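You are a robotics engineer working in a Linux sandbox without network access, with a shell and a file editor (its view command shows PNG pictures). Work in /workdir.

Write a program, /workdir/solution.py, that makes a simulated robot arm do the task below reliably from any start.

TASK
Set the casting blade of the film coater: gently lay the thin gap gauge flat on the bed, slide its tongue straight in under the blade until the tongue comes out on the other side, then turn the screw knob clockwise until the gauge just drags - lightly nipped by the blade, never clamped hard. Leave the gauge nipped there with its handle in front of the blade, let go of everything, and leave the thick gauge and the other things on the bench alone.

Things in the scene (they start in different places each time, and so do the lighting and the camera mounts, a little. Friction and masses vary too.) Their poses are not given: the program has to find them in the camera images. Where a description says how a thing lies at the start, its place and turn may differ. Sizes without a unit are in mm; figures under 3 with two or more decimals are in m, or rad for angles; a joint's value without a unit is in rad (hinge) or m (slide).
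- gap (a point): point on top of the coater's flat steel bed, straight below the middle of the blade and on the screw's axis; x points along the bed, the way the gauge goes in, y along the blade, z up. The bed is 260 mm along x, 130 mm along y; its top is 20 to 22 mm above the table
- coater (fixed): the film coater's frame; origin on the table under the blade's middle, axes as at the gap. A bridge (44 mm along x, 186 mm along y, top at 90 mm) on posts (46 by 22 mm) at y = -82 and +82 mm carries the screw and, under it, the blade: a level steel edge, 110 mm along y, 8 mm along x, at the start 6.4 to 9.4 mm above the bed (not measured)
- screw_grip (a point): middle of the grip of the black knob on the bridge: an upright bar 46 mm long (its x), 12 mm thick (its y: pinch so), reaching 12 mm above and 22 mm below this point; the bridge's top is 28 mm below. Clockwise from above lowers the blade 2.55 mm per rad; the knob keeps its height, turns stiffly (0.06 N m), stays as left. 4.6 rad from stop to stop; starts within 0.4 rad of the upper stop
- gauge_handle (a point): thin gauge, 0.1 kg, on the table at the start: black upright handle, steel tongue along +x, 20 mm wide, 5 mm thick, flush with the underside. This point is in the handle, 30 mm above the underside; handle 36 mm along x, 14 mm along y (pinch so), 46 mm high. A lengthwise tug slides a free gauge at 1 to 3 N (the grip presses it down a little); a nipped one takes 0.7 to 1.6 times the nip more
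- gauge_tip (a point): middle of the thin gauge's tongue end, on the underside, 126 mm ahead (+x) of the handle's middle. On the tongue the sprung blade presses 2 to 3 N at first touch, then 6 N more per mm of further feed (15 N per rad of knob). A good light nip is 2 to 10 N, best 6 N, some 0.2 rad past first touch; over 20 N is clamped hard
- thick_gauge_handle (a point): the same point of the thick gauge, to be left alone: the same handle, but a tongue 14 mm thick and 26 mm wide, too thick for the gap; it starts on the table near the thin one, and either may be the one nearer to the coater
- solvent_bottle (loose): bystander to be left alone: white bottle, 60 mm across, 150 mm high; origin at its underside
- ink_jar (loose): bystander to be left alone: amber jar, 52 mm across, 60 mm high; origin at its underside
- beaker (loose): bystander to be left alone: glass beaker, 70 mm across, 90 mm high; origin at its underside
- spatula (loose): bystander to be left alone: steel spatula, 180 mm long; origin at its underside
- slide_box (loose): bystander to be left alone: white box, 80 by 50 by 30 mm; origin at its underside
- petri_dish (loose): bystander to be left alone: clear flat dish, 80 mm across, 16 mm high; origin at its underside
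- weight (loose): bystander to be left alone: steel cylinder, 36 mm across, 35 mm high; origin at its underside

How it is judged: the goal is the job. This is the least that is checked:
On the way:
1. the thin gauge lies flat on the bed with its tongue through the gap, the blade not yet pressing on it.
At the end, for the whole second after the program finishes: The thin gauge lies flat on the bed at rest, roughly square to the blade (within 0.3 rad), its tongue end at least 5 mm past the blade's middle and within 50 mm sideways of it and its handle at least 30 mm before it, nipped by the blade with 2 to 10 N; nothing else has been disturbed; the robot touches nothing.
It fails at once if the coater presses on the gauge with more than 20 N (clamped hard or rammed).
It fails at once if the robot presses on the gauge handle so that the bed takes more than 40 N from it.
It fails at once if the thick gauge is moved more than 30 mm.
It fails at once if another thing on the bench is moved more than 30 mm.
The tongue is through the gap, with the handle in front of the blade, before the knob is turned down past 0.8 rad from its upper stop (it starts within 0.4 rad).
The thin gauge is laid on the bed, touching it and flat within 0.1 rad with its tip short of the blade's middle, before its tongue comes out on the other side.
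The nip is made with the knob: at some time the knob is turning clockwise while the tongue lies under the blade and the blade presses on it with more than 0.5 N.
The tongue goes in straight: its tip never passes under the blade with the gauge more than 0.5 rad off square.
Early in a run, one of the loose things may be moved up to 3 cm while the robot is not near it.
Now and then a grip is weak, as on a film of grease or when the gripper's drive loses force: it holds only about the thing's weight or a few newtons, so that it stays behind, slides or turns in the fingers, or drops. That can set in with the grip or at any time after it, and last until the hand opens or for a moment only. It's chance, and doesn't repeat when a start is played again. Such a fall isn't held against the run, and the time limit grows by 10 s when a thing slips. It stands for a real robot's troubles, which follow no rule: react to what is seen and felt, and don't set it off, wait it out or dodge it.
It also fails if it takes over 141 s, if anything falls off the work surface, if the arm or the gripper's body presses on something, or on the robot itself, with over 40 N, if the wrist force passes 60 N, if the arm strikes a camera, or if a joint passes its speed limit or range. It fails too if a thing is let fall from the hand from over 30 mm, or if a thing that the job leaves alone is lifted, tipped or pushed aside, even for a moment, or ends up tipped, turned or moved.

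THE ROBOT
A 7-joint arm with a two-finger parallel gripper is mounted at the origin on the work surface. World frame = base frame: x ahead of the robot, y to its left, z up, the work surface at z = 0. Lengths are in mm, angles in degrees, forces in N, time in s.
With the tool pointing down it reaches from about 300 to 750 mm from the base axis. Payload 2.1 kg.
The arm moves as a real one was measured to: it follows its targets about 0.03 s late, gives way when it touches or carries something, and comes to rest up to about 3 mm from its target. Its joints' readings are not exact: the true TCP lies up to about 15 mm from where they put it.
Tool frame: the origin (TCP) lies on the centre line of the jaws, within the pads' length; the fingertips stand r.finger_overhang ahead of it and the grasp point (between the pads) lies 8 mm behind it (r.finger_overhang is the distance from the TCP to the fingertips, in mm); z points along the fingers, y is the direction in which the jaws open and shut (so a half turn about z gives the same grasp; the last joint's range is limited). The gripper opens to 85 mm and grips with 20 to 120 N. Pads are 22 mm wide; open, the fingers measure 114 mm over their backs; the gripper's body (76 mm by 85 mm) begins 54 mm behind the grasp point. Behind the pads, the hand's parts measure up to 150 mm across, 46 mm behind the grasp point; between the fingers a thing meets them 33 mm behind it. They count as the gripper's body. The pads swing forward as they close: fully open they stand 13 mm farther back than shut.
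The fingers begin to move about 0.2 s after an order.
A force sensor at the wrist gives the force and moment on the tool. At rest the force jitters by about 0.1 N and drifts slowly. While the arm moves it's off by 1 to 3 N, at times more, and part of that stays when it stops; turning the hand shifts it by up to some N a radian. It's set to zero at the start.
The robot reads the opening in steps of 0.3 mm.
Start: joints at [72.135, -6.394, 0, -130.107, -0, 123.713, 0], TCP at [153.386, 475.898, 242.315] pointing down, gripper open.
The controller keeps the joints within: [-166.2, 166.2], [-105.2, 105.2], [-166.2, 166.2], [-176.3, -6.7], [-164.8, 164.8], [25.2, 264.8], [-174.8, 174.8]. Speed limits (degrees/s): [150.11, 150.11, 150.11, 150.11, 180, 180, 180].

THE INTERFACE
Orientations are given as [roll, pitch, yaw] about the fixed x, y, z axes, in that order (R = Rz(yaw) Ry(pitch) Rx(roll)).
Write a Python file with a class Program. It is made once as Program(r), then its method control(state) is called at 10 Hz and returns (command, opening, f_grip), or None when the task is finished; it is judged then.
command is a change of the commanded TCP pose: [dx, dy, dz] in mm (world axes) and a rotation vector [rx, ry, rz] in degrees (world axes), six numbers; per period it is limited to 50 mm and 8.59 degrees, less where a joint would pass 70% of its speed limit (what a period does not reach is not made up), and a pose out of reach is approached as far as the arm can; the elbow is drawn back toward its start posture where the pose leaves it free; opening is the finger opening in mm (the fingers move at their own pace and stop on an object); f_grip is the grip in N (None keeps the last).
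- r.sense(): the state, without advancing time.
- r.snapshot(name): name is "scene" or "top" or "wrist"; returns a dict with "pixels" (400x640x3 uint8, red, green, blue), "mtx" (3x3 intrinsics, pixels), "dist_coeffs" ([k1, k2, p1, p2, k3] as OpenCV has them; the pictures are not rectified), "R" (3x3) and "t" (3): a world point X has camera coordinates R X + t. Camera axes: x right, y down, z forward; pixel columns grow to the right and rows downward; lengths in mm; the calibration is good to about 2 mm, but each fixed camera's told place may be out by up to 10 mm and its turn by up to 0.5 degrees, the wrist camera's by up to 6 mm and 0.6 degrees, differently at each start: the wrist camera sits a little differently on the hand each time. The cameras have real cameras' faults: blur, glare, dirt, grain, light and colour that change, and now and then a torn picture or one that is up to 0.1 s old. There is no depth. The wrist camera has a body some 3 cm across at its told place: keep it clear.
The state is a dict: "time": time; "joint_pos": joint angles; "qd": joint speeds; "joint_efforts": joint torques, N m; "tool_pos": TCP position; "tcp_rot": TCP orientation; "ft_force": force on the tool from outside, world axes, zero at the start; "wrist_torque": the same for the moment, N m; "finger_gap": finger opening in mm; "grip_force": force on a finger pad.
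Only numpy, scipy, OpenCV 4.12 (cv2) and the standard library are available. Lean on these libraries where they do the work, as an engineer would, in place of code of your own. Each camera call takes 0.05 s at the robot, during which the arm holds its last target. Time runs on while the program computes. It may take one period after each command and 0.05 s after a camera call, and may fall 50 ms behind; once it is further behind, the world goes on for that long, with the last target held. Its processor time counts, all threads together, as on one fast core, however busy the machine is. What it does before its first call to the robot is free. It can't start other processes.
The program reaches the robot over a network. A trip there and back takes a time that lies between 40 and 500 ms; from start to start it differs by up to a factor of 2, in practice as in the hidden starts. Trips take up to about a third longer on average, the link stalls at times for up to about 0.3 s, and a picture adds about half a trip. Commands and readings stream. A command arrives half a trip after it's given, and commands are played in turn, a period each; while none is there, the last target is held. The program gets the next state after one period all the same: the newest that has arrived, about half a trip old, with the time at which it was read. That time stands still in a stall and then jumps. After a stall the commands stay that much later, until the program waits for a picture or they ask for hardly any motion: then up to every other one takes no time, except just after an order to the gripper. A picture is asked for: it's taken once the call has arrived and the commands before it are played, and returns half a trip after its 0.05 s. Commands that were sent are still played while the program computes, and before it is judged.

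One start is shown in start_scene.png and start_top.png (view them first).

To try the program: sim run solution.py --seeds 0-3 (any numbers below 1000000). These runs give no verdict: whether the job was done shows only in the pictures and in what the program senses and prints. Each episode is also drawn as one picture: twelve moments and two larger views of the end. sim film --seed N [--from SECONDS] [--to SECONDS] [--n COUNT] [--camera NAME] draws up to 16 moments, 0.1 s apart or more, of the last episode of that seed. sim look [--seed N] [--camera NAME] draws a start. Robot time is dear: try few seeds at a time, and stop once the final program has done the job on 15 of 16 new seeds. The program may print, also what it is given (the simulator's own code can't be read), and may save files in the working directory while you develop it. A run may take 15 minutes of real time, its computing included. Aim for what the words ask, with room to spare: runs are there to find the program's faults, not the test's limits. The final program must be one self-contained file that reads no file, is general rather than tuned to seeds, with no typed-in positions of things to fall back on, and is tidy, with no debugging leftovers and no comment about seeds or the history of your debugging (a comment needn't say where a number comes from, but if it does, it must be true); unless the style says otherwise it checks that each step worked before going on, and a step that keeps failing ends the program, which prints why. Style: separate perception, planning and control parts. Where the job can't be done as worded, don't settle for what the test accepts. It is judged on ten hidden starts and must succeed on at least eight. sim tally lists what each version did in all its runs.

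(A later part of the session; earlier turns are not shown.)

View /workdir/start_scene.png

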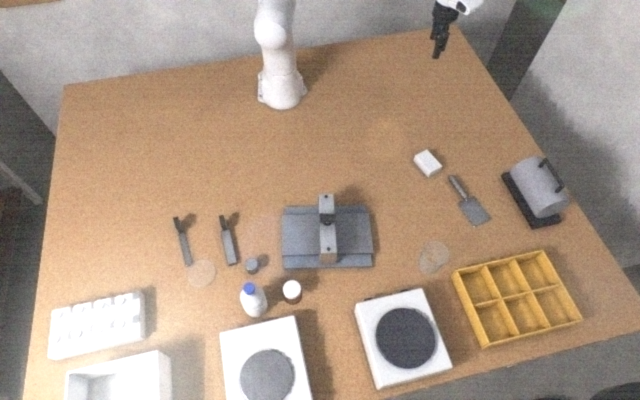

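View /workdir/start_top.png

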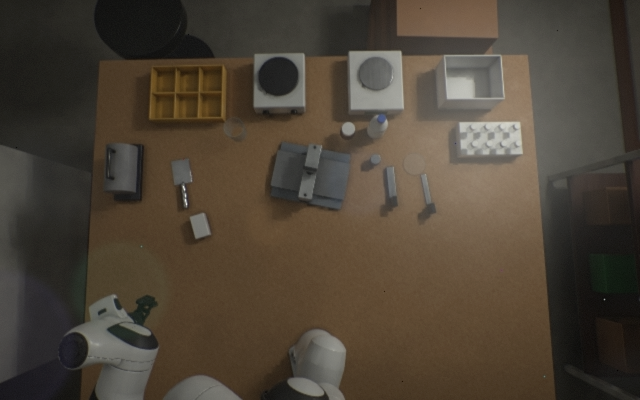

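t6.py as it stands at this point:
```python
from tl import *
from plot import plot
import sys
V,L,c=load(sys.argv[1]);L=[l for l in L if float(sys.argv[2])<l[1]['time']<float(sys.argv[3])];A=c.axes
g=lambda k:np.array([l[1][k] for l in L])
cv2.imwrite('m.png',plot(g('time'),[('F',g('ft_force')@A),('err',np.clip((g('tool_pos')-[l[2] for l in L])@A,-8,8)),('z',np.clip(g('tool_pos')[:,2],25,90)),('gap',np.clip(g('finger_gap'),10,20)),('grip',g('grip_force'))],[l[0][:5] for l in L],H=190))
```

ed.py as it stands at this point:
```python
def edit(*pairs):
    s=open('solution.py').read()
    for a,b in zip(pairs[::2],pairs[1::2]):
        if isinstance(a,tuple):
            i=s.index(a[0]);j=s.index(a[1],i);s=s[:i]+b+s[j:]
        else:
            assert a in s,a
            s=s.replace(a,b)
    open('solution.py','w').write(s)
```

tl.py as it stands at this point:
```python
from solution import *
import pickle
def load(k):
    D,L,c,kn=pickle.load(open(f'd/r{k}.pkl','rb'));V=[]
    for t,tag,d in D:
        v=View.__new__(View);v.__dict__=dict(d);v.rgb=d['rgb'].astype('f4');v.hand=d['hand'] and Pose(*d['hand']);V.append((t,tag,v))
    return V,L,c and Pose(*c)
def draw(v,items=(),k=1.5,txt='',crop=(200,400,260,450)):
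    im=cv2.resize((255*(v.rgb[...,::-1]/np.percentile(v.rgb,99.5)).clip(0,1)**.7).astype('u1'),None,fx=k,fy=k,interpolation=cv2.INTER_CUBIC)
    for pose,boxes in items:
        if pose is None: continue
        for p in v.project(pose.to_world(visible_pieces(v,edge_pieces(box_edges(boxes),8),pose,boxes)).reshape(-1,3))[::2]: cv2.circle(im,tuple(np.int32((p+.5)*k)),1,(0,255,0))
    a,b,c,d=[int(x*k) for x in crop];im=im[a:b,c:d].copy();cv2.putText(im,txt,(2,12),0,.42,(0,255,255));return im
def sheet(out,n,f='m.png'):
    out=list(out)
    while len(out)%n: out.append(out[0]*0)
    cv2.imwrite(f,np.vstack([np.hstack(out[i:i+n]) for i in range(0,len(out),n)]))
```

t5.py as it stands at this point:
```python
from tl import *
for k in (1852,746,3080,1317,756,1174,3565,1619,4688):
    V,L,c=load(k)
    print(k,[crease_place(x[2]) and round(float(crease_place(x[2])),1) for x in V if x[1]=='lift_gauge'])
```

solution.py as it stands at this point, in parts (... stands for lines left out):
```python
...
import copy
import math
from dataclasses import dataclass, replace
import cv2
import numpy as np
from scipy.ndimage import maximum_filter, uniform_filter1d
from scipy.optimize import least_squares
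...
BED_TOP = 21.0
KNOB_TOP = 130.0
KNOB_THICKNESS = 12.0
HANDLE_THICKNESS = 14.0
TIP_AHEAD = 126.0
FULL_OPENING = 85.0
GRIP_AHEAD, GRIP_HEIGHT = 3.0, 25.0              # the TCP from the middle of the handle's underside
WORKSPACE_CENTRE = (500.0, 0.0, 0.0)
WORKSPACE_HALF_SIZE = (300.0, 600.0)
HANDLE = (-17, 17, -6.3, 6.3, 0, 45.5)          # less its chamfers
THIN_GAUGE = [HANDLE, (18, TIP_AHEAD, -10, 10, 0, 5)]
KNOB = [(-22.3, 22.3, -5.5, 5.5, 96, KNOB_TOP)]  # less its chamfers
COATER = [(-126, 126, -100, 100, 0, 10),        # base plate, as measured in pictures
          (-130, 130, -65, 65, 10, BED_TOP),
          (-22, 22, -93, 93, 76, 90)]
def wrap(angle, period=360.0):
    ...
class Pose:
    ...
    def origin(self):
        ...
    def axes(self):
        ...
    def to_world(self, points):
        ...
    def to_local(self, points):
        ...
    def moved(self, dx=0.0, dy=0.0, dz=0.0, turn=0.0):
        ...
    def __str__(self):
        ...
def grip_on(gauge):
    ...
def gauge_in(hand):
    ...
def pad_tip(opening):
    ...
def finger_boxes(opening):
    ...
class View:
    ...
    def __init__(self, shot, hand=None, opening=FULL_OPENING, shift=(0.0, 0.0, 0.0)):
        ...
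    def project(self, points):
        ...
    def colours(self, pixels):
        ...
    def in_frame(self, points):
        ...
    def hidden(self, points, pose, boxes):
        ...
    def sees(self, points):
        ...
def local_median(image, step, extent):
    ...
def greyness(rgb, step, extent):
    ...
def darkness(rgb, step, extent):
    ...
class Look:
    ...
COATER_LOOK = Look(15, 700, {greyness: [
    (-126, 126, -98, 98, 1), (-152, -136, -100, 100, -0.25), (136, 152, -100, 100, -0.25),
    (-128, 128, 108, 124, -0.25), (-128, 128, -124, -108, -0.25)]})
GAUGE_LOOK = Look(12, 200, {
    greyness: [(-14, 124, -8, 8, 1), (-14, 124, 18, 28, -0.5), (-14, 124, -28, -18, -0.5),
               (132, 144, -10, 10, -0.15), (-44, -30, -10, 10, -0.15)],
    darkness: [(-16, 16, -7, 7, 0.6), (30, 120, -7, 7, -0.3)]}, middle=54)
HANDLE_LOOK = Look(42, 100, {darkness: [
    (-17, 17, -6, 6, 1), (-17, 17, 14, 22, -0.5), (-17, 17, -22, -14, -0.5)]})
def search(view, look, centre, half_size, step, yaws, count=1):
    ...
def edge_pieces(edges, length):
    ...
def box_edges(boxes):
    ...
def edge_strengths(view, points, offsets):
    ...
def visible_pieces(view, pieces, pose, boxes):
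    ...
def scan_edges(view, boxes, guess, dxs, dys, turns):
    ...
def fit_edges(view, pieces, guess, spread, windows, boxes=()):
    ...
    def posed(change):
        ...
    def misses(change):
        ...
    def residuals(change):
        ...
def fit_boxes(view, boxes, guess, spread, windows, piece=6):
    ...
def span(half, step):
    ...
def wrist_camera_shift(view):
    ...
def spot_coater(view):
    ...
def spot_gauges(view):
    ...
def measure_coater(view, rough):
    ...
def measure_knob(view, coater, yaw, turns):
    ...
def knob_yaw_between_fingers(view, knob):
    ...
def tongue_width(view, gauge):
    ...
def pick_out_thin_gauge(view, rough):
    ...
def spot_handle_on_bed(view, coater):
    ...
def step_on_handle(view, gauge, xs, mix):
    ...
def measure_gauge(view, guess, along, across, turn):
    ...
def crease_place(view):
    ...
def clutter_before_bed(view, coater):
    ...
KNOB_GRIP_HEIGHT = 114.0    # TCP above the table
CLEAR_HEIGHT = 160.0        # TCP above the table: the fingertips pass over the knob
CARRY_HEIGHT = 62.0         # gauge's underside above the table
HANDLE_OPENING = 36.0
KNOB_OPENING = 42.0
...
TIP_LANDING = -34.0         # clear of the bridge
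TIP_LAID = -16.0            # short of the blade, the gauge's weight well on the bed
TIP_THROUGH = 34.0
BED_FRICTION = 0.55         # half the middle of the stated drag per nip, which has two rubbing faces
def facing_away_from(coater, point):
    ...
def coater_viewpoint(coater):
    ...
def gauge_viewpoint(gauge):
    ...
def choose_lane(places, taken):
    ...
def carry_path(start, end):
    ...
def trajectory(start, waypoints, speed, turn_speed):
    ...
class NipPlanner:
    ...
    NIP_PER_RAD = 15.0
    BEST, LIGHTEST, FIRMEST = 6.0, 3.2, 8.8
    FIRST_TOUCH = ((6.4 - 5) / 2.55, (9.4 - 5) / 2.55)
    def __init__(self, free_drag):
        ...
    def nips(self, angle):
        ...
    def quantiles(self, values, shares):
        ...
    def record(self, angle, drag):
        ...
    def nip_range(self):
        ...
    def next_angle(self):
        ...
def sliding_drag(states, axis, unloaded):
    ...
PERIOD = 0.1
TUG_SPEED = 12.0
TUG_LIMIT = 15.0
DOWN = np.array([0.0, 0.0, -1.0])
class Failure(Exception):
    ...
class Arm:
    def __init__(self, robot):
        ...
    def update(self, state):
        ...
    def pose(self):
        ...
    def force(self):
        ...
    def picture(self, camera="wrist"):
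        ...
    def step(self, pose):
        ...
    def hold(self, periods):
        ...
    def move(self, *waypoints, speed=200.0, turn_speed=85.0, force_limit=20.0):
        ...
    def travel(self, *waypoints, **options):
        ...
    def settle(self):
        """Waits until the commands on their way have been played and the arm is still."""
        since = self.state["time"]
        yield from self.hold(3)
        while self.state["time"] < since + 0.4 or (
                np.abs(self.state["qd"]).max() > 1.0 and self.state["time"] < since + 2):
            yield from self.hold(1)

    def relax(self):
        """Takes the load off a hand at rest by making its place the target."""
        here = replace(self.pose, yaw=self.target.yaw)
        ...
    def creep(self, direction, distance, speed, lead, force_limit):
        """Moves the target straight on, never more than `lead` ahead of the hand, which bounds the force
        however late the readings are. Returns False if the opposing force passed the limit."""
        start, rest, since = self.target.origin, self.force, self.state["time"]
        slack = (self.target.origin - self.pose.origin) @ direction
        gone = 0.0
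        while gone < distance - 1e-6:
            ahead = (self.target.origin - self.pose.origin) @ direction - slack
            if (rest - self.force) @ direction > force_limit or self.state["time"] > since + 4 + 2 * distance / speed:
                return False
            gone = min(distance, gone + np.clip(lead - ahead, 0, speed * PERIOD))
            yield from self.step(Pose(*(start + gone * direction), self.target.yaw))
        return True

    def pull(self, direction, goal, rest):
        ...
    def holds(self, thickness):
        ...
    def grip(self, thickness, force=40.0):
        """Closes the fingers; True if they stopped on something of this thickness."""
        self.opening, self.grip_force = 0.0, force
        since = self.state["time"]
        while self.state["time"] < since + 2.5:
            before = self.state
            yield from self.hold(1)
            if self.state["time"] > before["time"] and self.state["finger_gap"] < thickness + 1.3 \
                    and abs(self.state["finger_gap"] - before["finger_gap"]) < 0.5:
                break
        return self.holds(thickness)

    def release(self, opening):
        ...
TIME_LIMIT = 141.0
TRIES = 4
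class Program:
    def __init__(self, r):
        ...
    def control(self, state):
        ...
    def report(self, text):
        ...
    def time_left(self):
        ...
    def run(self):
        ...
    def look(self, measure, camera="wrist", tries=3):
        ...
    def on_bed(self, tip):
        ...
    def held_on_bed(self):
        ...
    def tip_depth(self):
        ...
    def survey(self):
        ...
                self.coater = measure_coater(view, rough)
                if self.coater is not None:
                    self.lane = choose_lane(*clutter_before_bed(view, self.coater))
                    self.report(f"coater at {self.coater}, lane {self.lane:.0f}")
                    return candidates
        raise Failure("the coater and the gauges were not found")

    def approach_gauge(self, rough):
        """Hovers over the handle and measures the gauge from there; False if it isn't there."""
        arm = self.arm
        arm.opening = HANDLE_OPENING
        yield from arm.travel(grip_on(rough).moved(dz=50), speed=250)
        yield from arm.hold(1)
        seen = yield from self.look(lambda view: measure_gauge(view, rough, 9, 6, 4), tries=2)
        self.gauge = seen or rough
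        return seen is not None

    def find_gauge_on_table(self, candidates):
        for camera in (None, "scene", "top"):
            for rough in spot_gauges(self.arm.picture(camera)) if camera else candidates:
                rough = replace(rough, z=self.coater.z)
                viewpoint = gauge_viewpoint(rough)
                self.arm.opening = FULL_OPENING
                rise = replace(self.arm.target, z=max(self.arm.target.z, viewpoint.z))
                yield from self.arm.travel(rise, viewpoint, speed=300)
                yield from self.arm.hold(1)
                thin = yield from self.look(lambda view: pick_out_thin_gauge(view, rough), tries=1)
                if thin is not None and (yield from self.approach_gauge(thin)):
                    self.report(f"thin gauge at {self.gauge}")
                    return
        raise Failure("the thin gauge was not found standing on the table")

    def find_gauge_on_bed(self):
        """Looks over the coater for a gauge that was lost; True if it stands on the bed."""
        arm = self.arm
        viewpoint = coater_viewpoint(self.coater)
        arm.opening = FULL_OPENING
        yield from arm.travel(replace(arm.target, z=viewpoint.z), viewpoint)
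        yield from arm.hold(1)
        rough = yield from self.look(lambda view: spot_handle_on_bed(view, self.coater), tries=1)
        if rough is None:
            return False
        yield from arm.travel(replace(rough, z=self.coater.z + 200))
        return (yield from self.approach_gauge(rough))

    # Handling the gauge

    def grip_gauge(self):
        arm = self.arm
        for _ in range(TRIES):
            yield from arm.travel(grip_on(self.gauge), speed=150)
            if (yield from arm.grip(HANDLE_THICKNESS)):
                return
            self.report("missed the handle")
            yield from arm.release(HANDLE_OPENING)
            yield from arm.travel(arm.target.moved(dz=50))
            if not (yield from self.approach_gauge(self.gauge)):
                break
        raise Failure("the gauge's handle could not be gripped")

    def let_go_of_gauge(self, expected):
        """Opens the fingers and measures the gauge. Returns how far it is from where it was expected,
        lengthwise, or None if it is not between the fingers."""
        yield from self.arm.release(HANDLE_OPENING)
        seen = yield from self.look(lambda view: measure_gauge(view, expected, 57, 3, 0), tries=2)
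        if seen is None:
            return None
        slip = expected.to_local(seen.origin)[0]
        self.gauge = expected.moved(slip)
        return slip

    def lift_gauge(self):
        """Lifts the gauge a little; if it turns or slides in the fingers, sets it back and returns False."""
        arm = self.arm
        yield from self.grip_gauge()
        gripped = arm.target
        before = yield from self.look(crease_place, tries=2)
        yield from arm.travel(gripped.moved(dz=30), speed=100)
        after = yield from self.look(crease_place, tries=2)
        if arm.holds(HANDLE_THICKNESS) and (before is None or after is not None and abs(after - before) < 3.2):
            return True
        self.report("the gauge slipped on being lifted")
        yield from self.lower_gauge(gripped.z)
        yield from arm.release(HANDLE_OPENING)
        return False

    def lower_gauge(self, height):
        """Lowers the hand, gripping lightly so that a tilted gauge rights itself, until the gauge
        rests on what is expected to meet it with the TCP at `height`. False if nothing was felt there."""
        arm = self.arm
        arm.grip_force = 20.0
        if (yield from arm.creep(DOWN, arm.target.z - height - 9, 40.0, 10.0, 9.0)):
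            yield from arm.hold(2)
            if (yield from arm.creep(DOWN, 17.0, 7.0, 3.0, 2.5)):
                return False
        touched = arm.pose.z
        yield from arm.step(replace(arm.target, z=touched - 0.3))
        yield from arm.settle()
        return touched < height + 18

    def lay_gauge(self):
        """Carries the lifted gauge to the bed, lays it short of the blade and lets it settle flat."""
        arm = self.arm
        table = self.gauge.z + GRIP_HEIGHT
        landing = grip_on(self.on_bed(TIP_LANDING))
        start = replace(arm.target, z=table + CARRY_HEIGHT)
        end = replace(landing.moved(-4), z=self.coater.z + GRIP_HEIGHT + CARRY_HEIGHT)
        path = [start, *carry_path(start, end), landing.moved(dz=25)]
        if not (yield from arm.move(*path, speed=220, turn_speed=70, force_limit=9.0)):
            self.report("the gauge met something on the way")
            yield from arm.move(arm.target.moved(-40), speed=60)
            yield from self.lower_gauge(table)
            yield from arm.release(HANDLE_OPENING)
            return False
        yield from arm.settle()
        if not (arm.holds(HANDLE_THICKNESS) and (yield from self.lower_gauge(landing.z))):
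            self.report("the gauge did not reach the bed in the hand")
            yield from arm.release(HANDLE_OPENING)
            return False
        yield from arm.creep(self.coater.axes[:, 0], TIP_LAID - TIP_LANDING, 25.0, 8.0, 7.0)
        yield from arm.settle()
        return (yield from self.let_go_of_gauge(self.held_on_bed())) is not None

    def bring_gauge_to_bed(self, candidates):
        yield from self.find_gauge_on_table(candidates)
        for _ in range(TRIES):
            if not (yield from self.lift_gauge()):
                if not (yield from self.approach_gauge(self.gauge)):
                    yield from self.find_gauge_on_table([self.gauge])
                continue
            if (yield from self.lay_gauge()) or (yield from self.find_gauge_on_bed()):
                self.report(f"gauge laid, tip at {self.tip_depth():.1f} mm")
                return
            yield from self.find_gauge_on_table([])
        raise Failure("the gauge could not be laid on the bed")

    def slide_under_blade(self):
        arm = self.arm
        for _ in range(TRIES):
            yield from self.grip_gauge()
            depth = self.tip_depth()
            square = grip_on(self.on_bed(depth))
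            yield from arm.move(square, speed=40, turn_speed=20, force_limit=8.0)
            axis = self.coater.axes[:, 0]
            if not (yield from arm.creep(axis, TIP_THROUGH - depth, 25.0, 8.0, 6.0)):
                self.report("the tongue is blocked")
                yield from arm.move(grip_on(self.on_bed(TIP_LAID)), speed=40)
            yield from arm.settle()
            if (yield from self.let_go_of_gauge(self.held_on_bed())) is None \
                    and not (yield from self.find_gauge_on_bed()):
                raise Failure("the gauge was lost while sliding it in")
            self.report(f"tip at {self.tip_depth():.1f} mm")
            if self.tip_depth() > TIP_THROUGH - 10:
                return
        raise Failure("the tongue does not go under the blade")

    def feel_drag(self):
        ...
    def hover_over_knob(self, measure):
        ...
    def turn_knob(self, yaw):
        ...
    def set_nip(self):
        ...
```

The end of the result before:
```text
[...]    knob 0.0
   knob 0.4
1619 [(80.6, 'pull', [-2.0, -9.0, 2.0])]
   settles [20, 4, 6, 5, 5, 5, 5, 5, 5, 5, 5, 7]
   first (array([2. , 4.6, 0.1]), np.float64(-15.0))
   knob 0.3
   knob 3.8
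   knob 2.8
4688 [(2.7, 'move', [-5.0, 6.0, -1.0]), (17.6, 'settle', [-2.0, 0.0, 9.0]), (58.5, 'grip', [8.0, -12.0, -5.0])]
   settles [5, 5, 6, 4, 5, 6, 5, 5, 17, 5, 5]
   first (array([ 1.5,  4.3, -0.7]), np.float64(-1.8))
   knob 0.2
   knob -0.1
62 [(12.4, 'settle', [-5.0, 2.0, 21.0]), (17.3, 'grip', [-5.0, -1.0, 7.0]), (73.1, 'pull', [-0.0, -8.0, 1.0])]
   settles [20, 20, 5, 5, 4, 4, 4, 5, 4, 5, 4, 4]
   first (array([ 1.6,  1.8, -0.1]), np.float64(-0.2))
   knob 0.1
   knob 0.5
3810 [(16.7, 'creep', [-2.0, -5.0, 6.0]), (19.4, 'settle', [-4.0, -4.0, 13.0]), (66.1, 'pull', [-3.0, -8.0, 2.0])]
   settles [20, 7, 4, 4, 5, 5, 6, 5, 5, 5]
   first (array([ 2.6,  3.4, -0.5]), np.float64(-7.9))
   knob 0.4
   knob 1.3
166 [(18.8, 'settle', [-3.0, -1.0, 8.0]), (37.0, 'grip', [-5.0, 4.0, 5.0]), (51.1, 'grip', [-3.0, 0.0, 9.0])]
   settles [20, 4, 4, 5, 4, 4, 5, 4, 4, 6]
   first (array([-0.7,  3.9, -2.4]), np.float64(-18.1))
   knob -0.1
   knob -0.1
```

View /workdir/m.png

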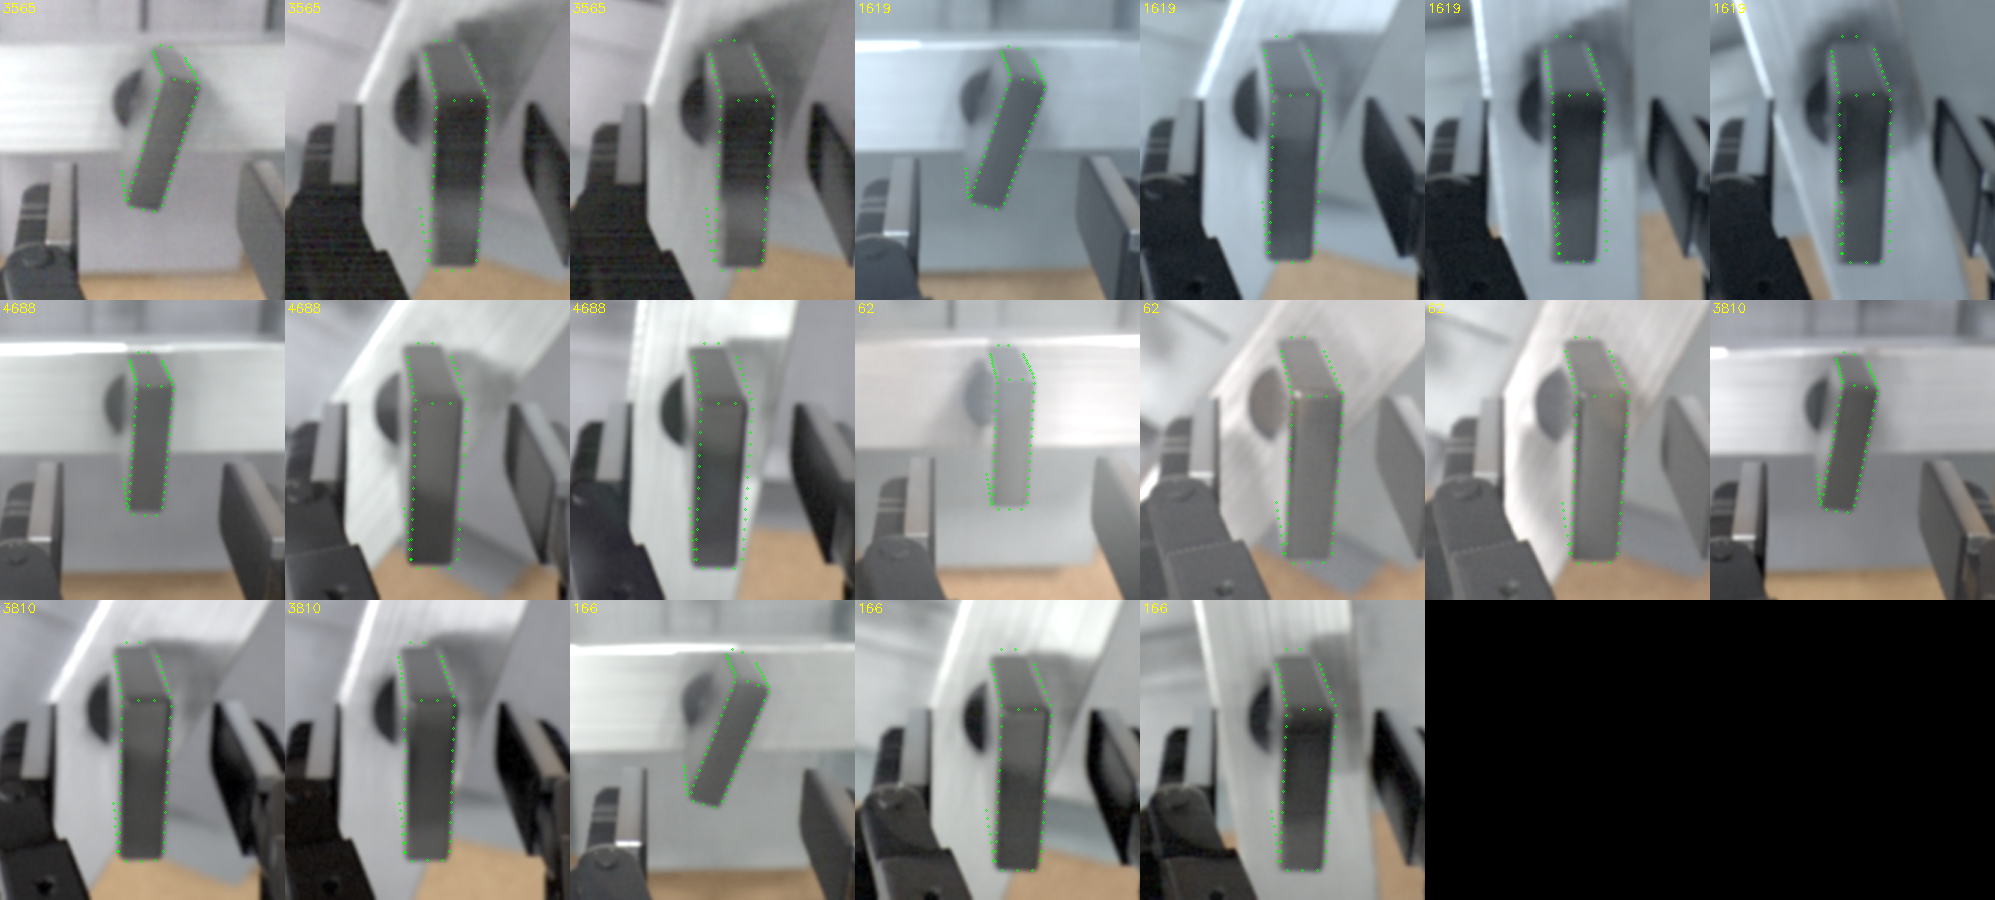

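```bash
cd /workdir; python3 t6.py 3810 11 26; sim film --seed 10 --from 13 --to 22 --n 12 --camera scene;  sim film --seed 10 --from 13.5 --to 21 --n 12 --camera wrist
```

View /workdir/m.png

```text
picture: /workdir/pics/part_1_10.png
picture: /workdir/pics/part_2_10.png
```

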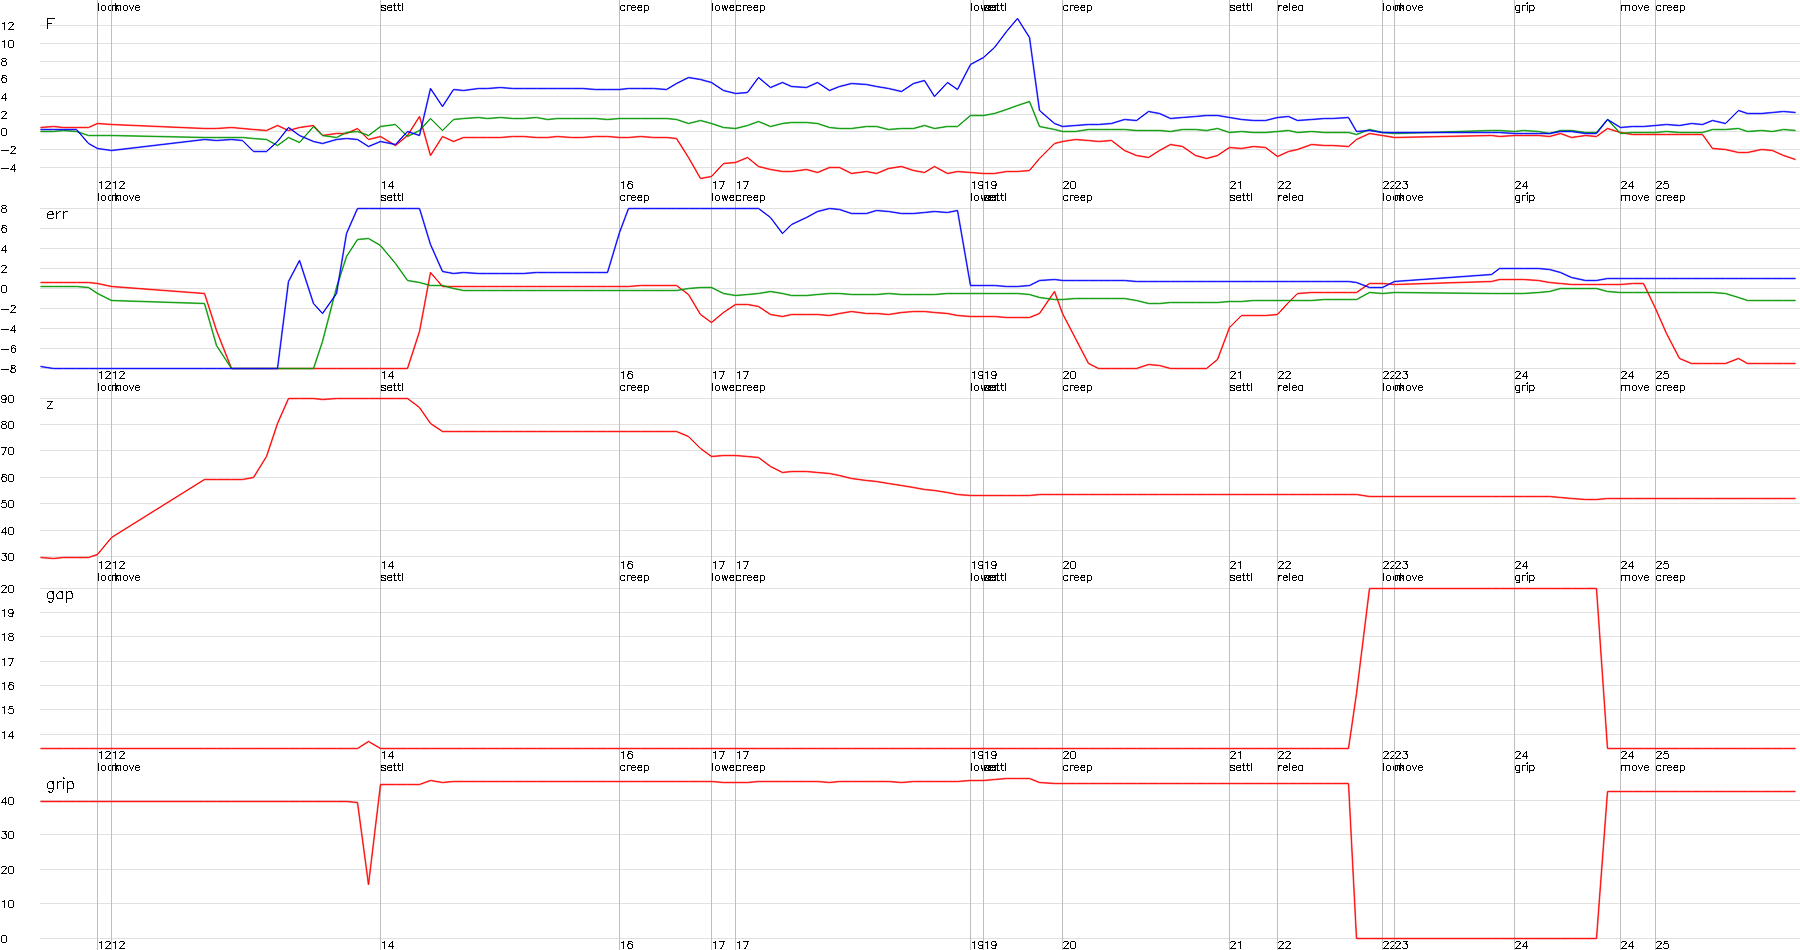

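```bash
cd /workdir; python3 - <<'E'
from ed import edit
edit(("        since = self.state[\"time\"]\n        yield from self.hold(3)","    def relax"),'''        since = self.state["time"]
        while self.state["time"] < since + 2:
            before, time = self.pose, self.state["time"]
            yield from self.hold(1)
            still = np.linalg.norm(self.pose.origin - before.origin) + abs(wrap(self.pose.yaw - before.yaw)) < 0.3
            if still and self.state["time"] > max(time, since + 0.45):
                return

''',
("        \"\"\"Lowers the hand, gripping lightly","        touched = arm"),'''        """Lowers the hand until the gauge rests on something, expected with the TCP at `height`.
        A gauge that has tilted in the fingers is pressed level on the way. False if it didn't rest there."""
        arm = self.arm
        if (yield from arm.creep(DOWN, arm.target.z - height - 8, 20.0, 5.0, 8.0)):
            if (yield from arm.creep(DOWN, 16.0, 6.0, 3.0, 2.5)):
                return False
''',
"        slack = (self.target.origin - self.pose.origin) @ direction\n","","@ direction - slack","@ direction",
"since + 4 + 2 * distance / speed","since + 3 + distance / lead",
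"height + 18","height + 25",
"landing.moved(dz=25)]","landing.moved(dz=22)]","force_limit=9.0","force_limit=12.0",
"    def grip_gauge(self):","    def grip_gauge(self, force=40.0):","arm.grip(HANDLE_THICKNESS)","arm.grip(HANDLE_THICKNESS, force)",
"        yield from self.grip_gauge()\n        gripped","        yield from self.grip_gauge(force=28.0)\n        gripped",
"""        if not (arm.holds(HANDLE_THICKNESS) and (yield from self.lower_gauge(landing.z))):
""","""        if not (arm.holds(HANDLE_THICKNESS) and (yield from self.lower_gauge(landing.z))
                and arm.holds(HANDLE_THICKNESS)):
""")
E
cat > inj.py <<'E'


_Q=Program
class Program(_Q):
    left=None;fired=False
    def control(s,st):
        o=super().control(st)
        g=s.steps;n=[]
        while g is not None: n.append(g.gi_code.co_name);g=g.gi_yieldfrom
        if 'lay_gauge' in n and s.left is None:
            s.left=[6,10,14,18,26][int(s.coater.x*10)%5];print('inject after',s.left)
        if s.left is not None and o is not None:
            s.left-=1
            if -5<s.left<=0: o=(o[0],24.,o[2])
        if 'set_nip' in n: s.steps=(x for x in ())
        return o
E
cat solution.py log.py inj.py > devi.py; sim run devi.py --seeds 12-17
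```

```text
seed 12: ran (41.89 s, 0.75 s of it while the program computed)
  peaks (forces smoothed over 0.04 s; joint_speed as a share of its limit): {'wrist_N': 2.52, 'joint_speed': 0.54}
  printed:
       3.8 s  coater at (565.0, 187.1, 6.7; 78.5 deg), lane 0
       9.8 s  thin gauge at (398.9, -307.9, 6.9; 341.6 deg)
    inject after 6
      16.4 s  the gauge did not reach the bed in the hand
      40.4 s  giving up: the thin gauge was not found standing on the table
    log 1919
seed 13: ran (32.38 s, 0.12 s of it while the program computed)
  peaks (forces smoothed over 0.04 s; joint_speed as a share of its limit): {'wrist_N': 10.36, 'joint_speed': 0.23}
  printed:
       3.6 s  coater at (538.9, 138.2, 5.0; 81.7 deg), lane 0
       7.8 s  thin gauge at (385.8, -308.4, 5.4; 0.7 deg)
    inject after 18
      18.0 s  gauge laid, tip at -14.1 mm
      24.6 s  tip at -12.8 mm
      30.7 s  tip at 33.8 mm
    log 117
seed 14: ran (44.49 s, 0.23 s of it while the program computed)
  peaks (forces smoothed over 0.04 s; joint_speed as a share of its limit): {'wrist_N': 2.91, 'joint_speed': 0.53}
  printed:
       4.7 s  coater at (635.9, 133.3, 6.9; 104.1 deg), lane 0
       9.6 s  thin gauge at (416.8, -354.0, 7.1; 10.0 deg)
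    inject after 18
      17.0 s  the gauge did not reach the bed in the hand
      24.9 s  gauge laid, tip at -83.0 mm
      26.6 s  missed the handle
      31.1 s  missed the handle
      35.7 s  missed the handle
      40.2 s  missed the handle
      43.0 s  giving up: the gauge's handle could not be gripped
    log 2960
seed 15: ran (40.58 s, 0.78 s of it while the program computed)
  peaks (forces smoothed over 0.04 s; joint_speed as a share of its limit): {'wrist_N': 2.51, 'joint_speed': 0.55}
  printed:
       3.6 s  coater at (526.0, 73.9, 5.6; 73.6 deg), lane 0
       9.4 s  thin gauge at (449.9, -299.6, 6.3; 348.1 deg)
    inject after 6
      15.2 s  the gauge did not reach the bed in the hand
      39.1 s  giving up: the thin gauge was not found standing on the table
    log 464
seed 16: ran (36.94 s, 0.58 s of it while the program computed)
  peaks (forces smoothed over 0.04 s; joint_speed as a share of its limit): {'wrist_N': 2.57, 'joint_speed': 0.71}
  printed:
       4.1 s  coater at (618.1, 87.7, 6.8; 85.0 deg), lane 0
       8.2 s  thin gauge at (472.9, -316.9, 7.1; -4.3 deg)
    inject after 10
      14.5 s  the gauge did not reach the bed in the hand
      35.4 s  giving up: the thin gauge was not found standing on the table
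    log 313
seed 17: ran (32.07 s, 0.16 s of it while the program computed)
  peaks (forces smoothed over 0.04 s; joint_speed as a share of its limit): {'wrist_N': 10.55, 'joint_speed': 0.31}
  printed:
       4.4 s  coater at (543.9, 70.1, 4.7; 85.3 deg), lane 0
       8.7 s  thin gauge at (503.3, -295.3, 5.0; 353.7 deg)
    inject after 26
      21.9 s  gauge laid, tip at -18.0 mm
      30.2 s  tip at 33.6 mm
    log 103
seed 12 drawn, picture: /workdir/pics/film_25_12.png
seed 13 drawn, picture: /workdir/pics/film_25_13.png
seed 14 drawn, picture: /workdir/pics/film_25_14.png
seed 15 drawn, picture: /workdir/pics/film_25_15.png
seed 16 drawn, picture: /workdir/pics/film_25_16.png
seed 17 drawn, picture: /workdir/pics/film_25_17.png
6 run
```

```bash
cd /workdir; cat > t5.py <<'E'
from tl import *
out=[]
for k in (1919,2960,464,313):
    V,L,c=load(k)
    W=[x for x in V if x[0]>15 and x[2].hand is not None]
    for t,tag,v in (W+W)[:4]: out.append(draw(v,k=.75,txt=f'{k} {t:.0f} {tag}',crop=(0,400,0,640)))
V,L,c=load(117)
for t,tag,v in [x for x in V if x[0]>15]: out.append(draw(v,k=.75,txt=f'117 {t:.0f} {tag}',crop=(0,400,0,640)))
sheet(out,4)
E
python3 t5.py
```

View /workdir/m.png

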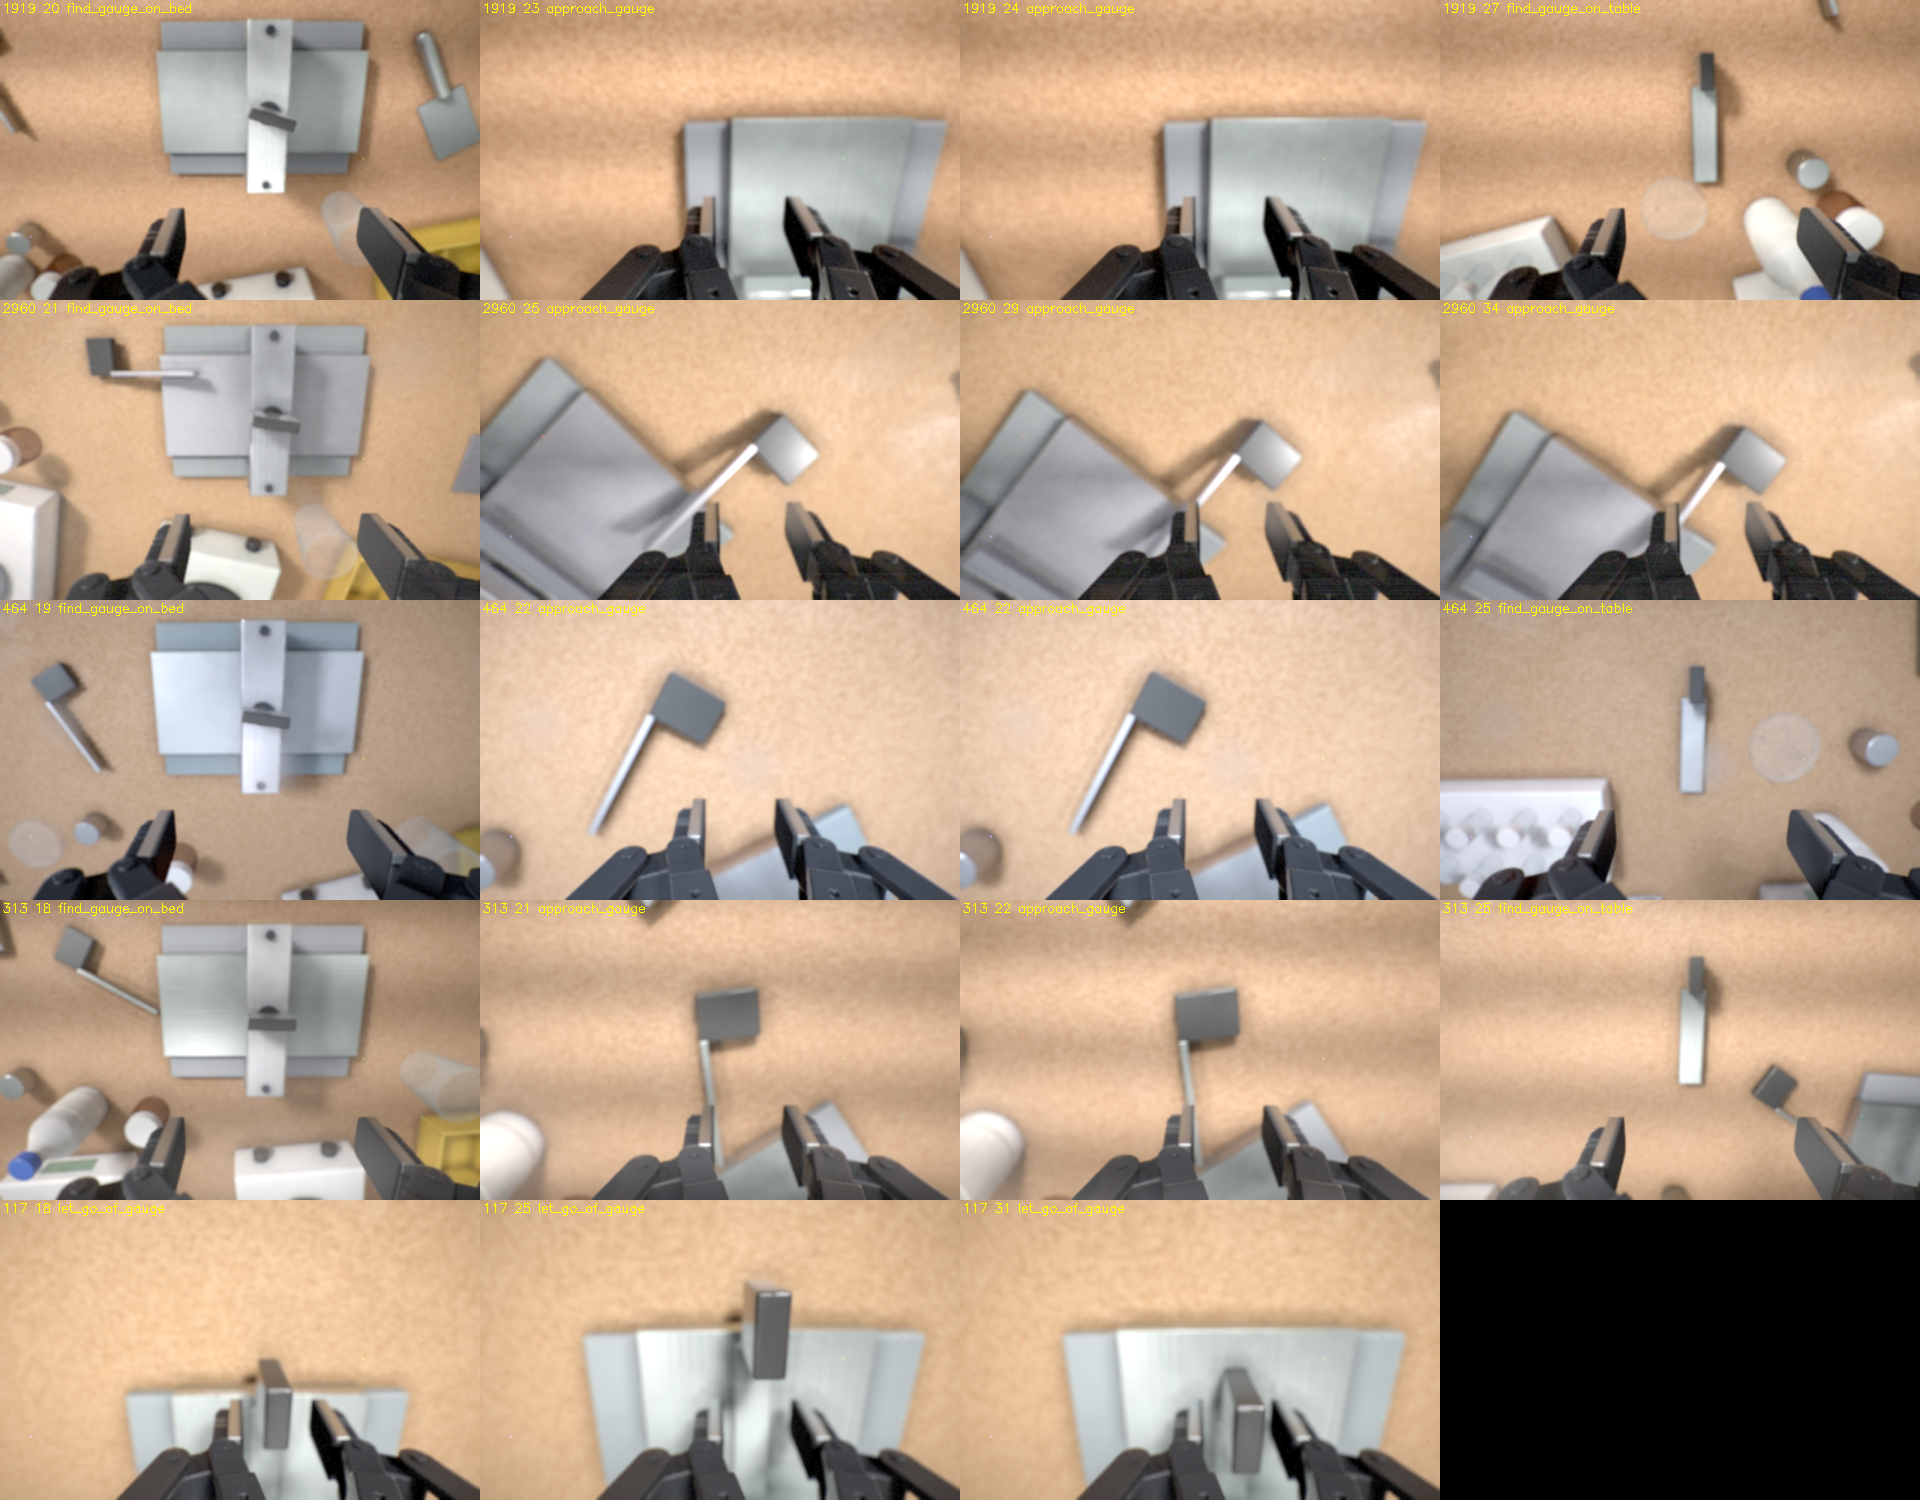

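```bash
cd /workdir; cat > t5.py <<'E'
from tl import *
import glob
def q(v,guess,a,b,t):
    guess=scan_edges(v,THIN_GAUGE,guess,span(a,1.5),span(b,1.5),span(t,4))
    pose,quality=fit_boxes(v,THIN_GAUGE,guess,(4,4,.2,4),(4,2))
    return '%.2f%s'%(quality,'' if step_on_handle(v,pose,HANDLE[1]+span(13,.2),np.ones(3)/3) else 'N')
for k in (1317,756,1174,3565,1619,4688,62,3810,166,1919,117,2960,464,313,103,3080,746):
    V,L,c=load(k)
    print(k,'hover',[q(v,gauge_in(v.hand).moved(dz=-50),9,6,4) for t,tag,v in V if tag=='approach_gauge'],'in',[q(v,gauge_in(v.hand),57,3,0) for t,tag,v in V if tag=='let_go_of_gauge'],
     [[(c.to_local(p.origin).round(),round(s,2)) for p,s in search(v,HANDLE_LOOK,c.moved(-125,0,21).origin,(70,70),2,c.yaw+span(48,6))] for t,tag,v in V if tag=='find_gauge_on_bed'])
E
python3 t5.py
```

```text
1317 hover ['0.68', '0.79', '0.78', '0.73'] in ['0.92', '0.73', '0.77', '0.69', '0.76', '0.77'] []
756 hover ['0.83', '0.80', '0.77', '0.71'] in [] []
1174 hover ['0.93'] in ['0.81', '0.74', '0.84', '0.73', '0.73'] []
3565 hover ['0.89'] in ['0.70', '0.87', '0.83', '0.90', '0.88'] []
1619 hover ['0.74'] in ['0.84', '0.63', '0.67', '0.58', '0.65', '0.65'] []
4688 hover ['0.73'] in ['0.79', '0.71', '0.79', '0.71', '0.72', '0.74'] []
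62 hover ['0.79', '0.72'] in ['0.86', '0.69', '0.73', '0.78', '0.81', '0.72'] []
3810 hover ['0.79'] in ['0.75', '0.72', '0.74', '0.72', '0.69'] []
166 hover ['0.91'] in ['0.90', '0.80', '0.79', '0.74', '0.83'] []
1919 hover ['0.84', '0.24N', '0.20N'] in [] [[(array([-97., -56.,  21.]), np.float32(0.48))]]
117 hover ['0.93'] in ['0.46', '0.89', '0.84'] []
2960 hover ['0.85', '0.27', '0.33', '0.47', '0.35', '0.42'] in [] [[(array([-173.,   55.,   21.]), np.float32(0.65))]]
464 hover ['0.90', '0.15N', '0.14N'] in [] [[(array([-210.,   42.,   21.]), np.float32(0.58))]]
313 hover ['0.88', '0.21N', '0.24N'] in [] [[(array([-201.,   62.,   21.]), np.float32(0.8))]]
103 hover ['0.81'] in ['0.73', '0.69'] []
3080 hover ['0.68', '0.83'] in ['0.90', '0.61', '0.62', '0.62', '0.61', '0.63', '0.59', '0.61'] []
746 hover ['0.84', '0.86'] in ['0.80', '0.70', '0.70', '0.70', '0.69', '0.73'] []
```

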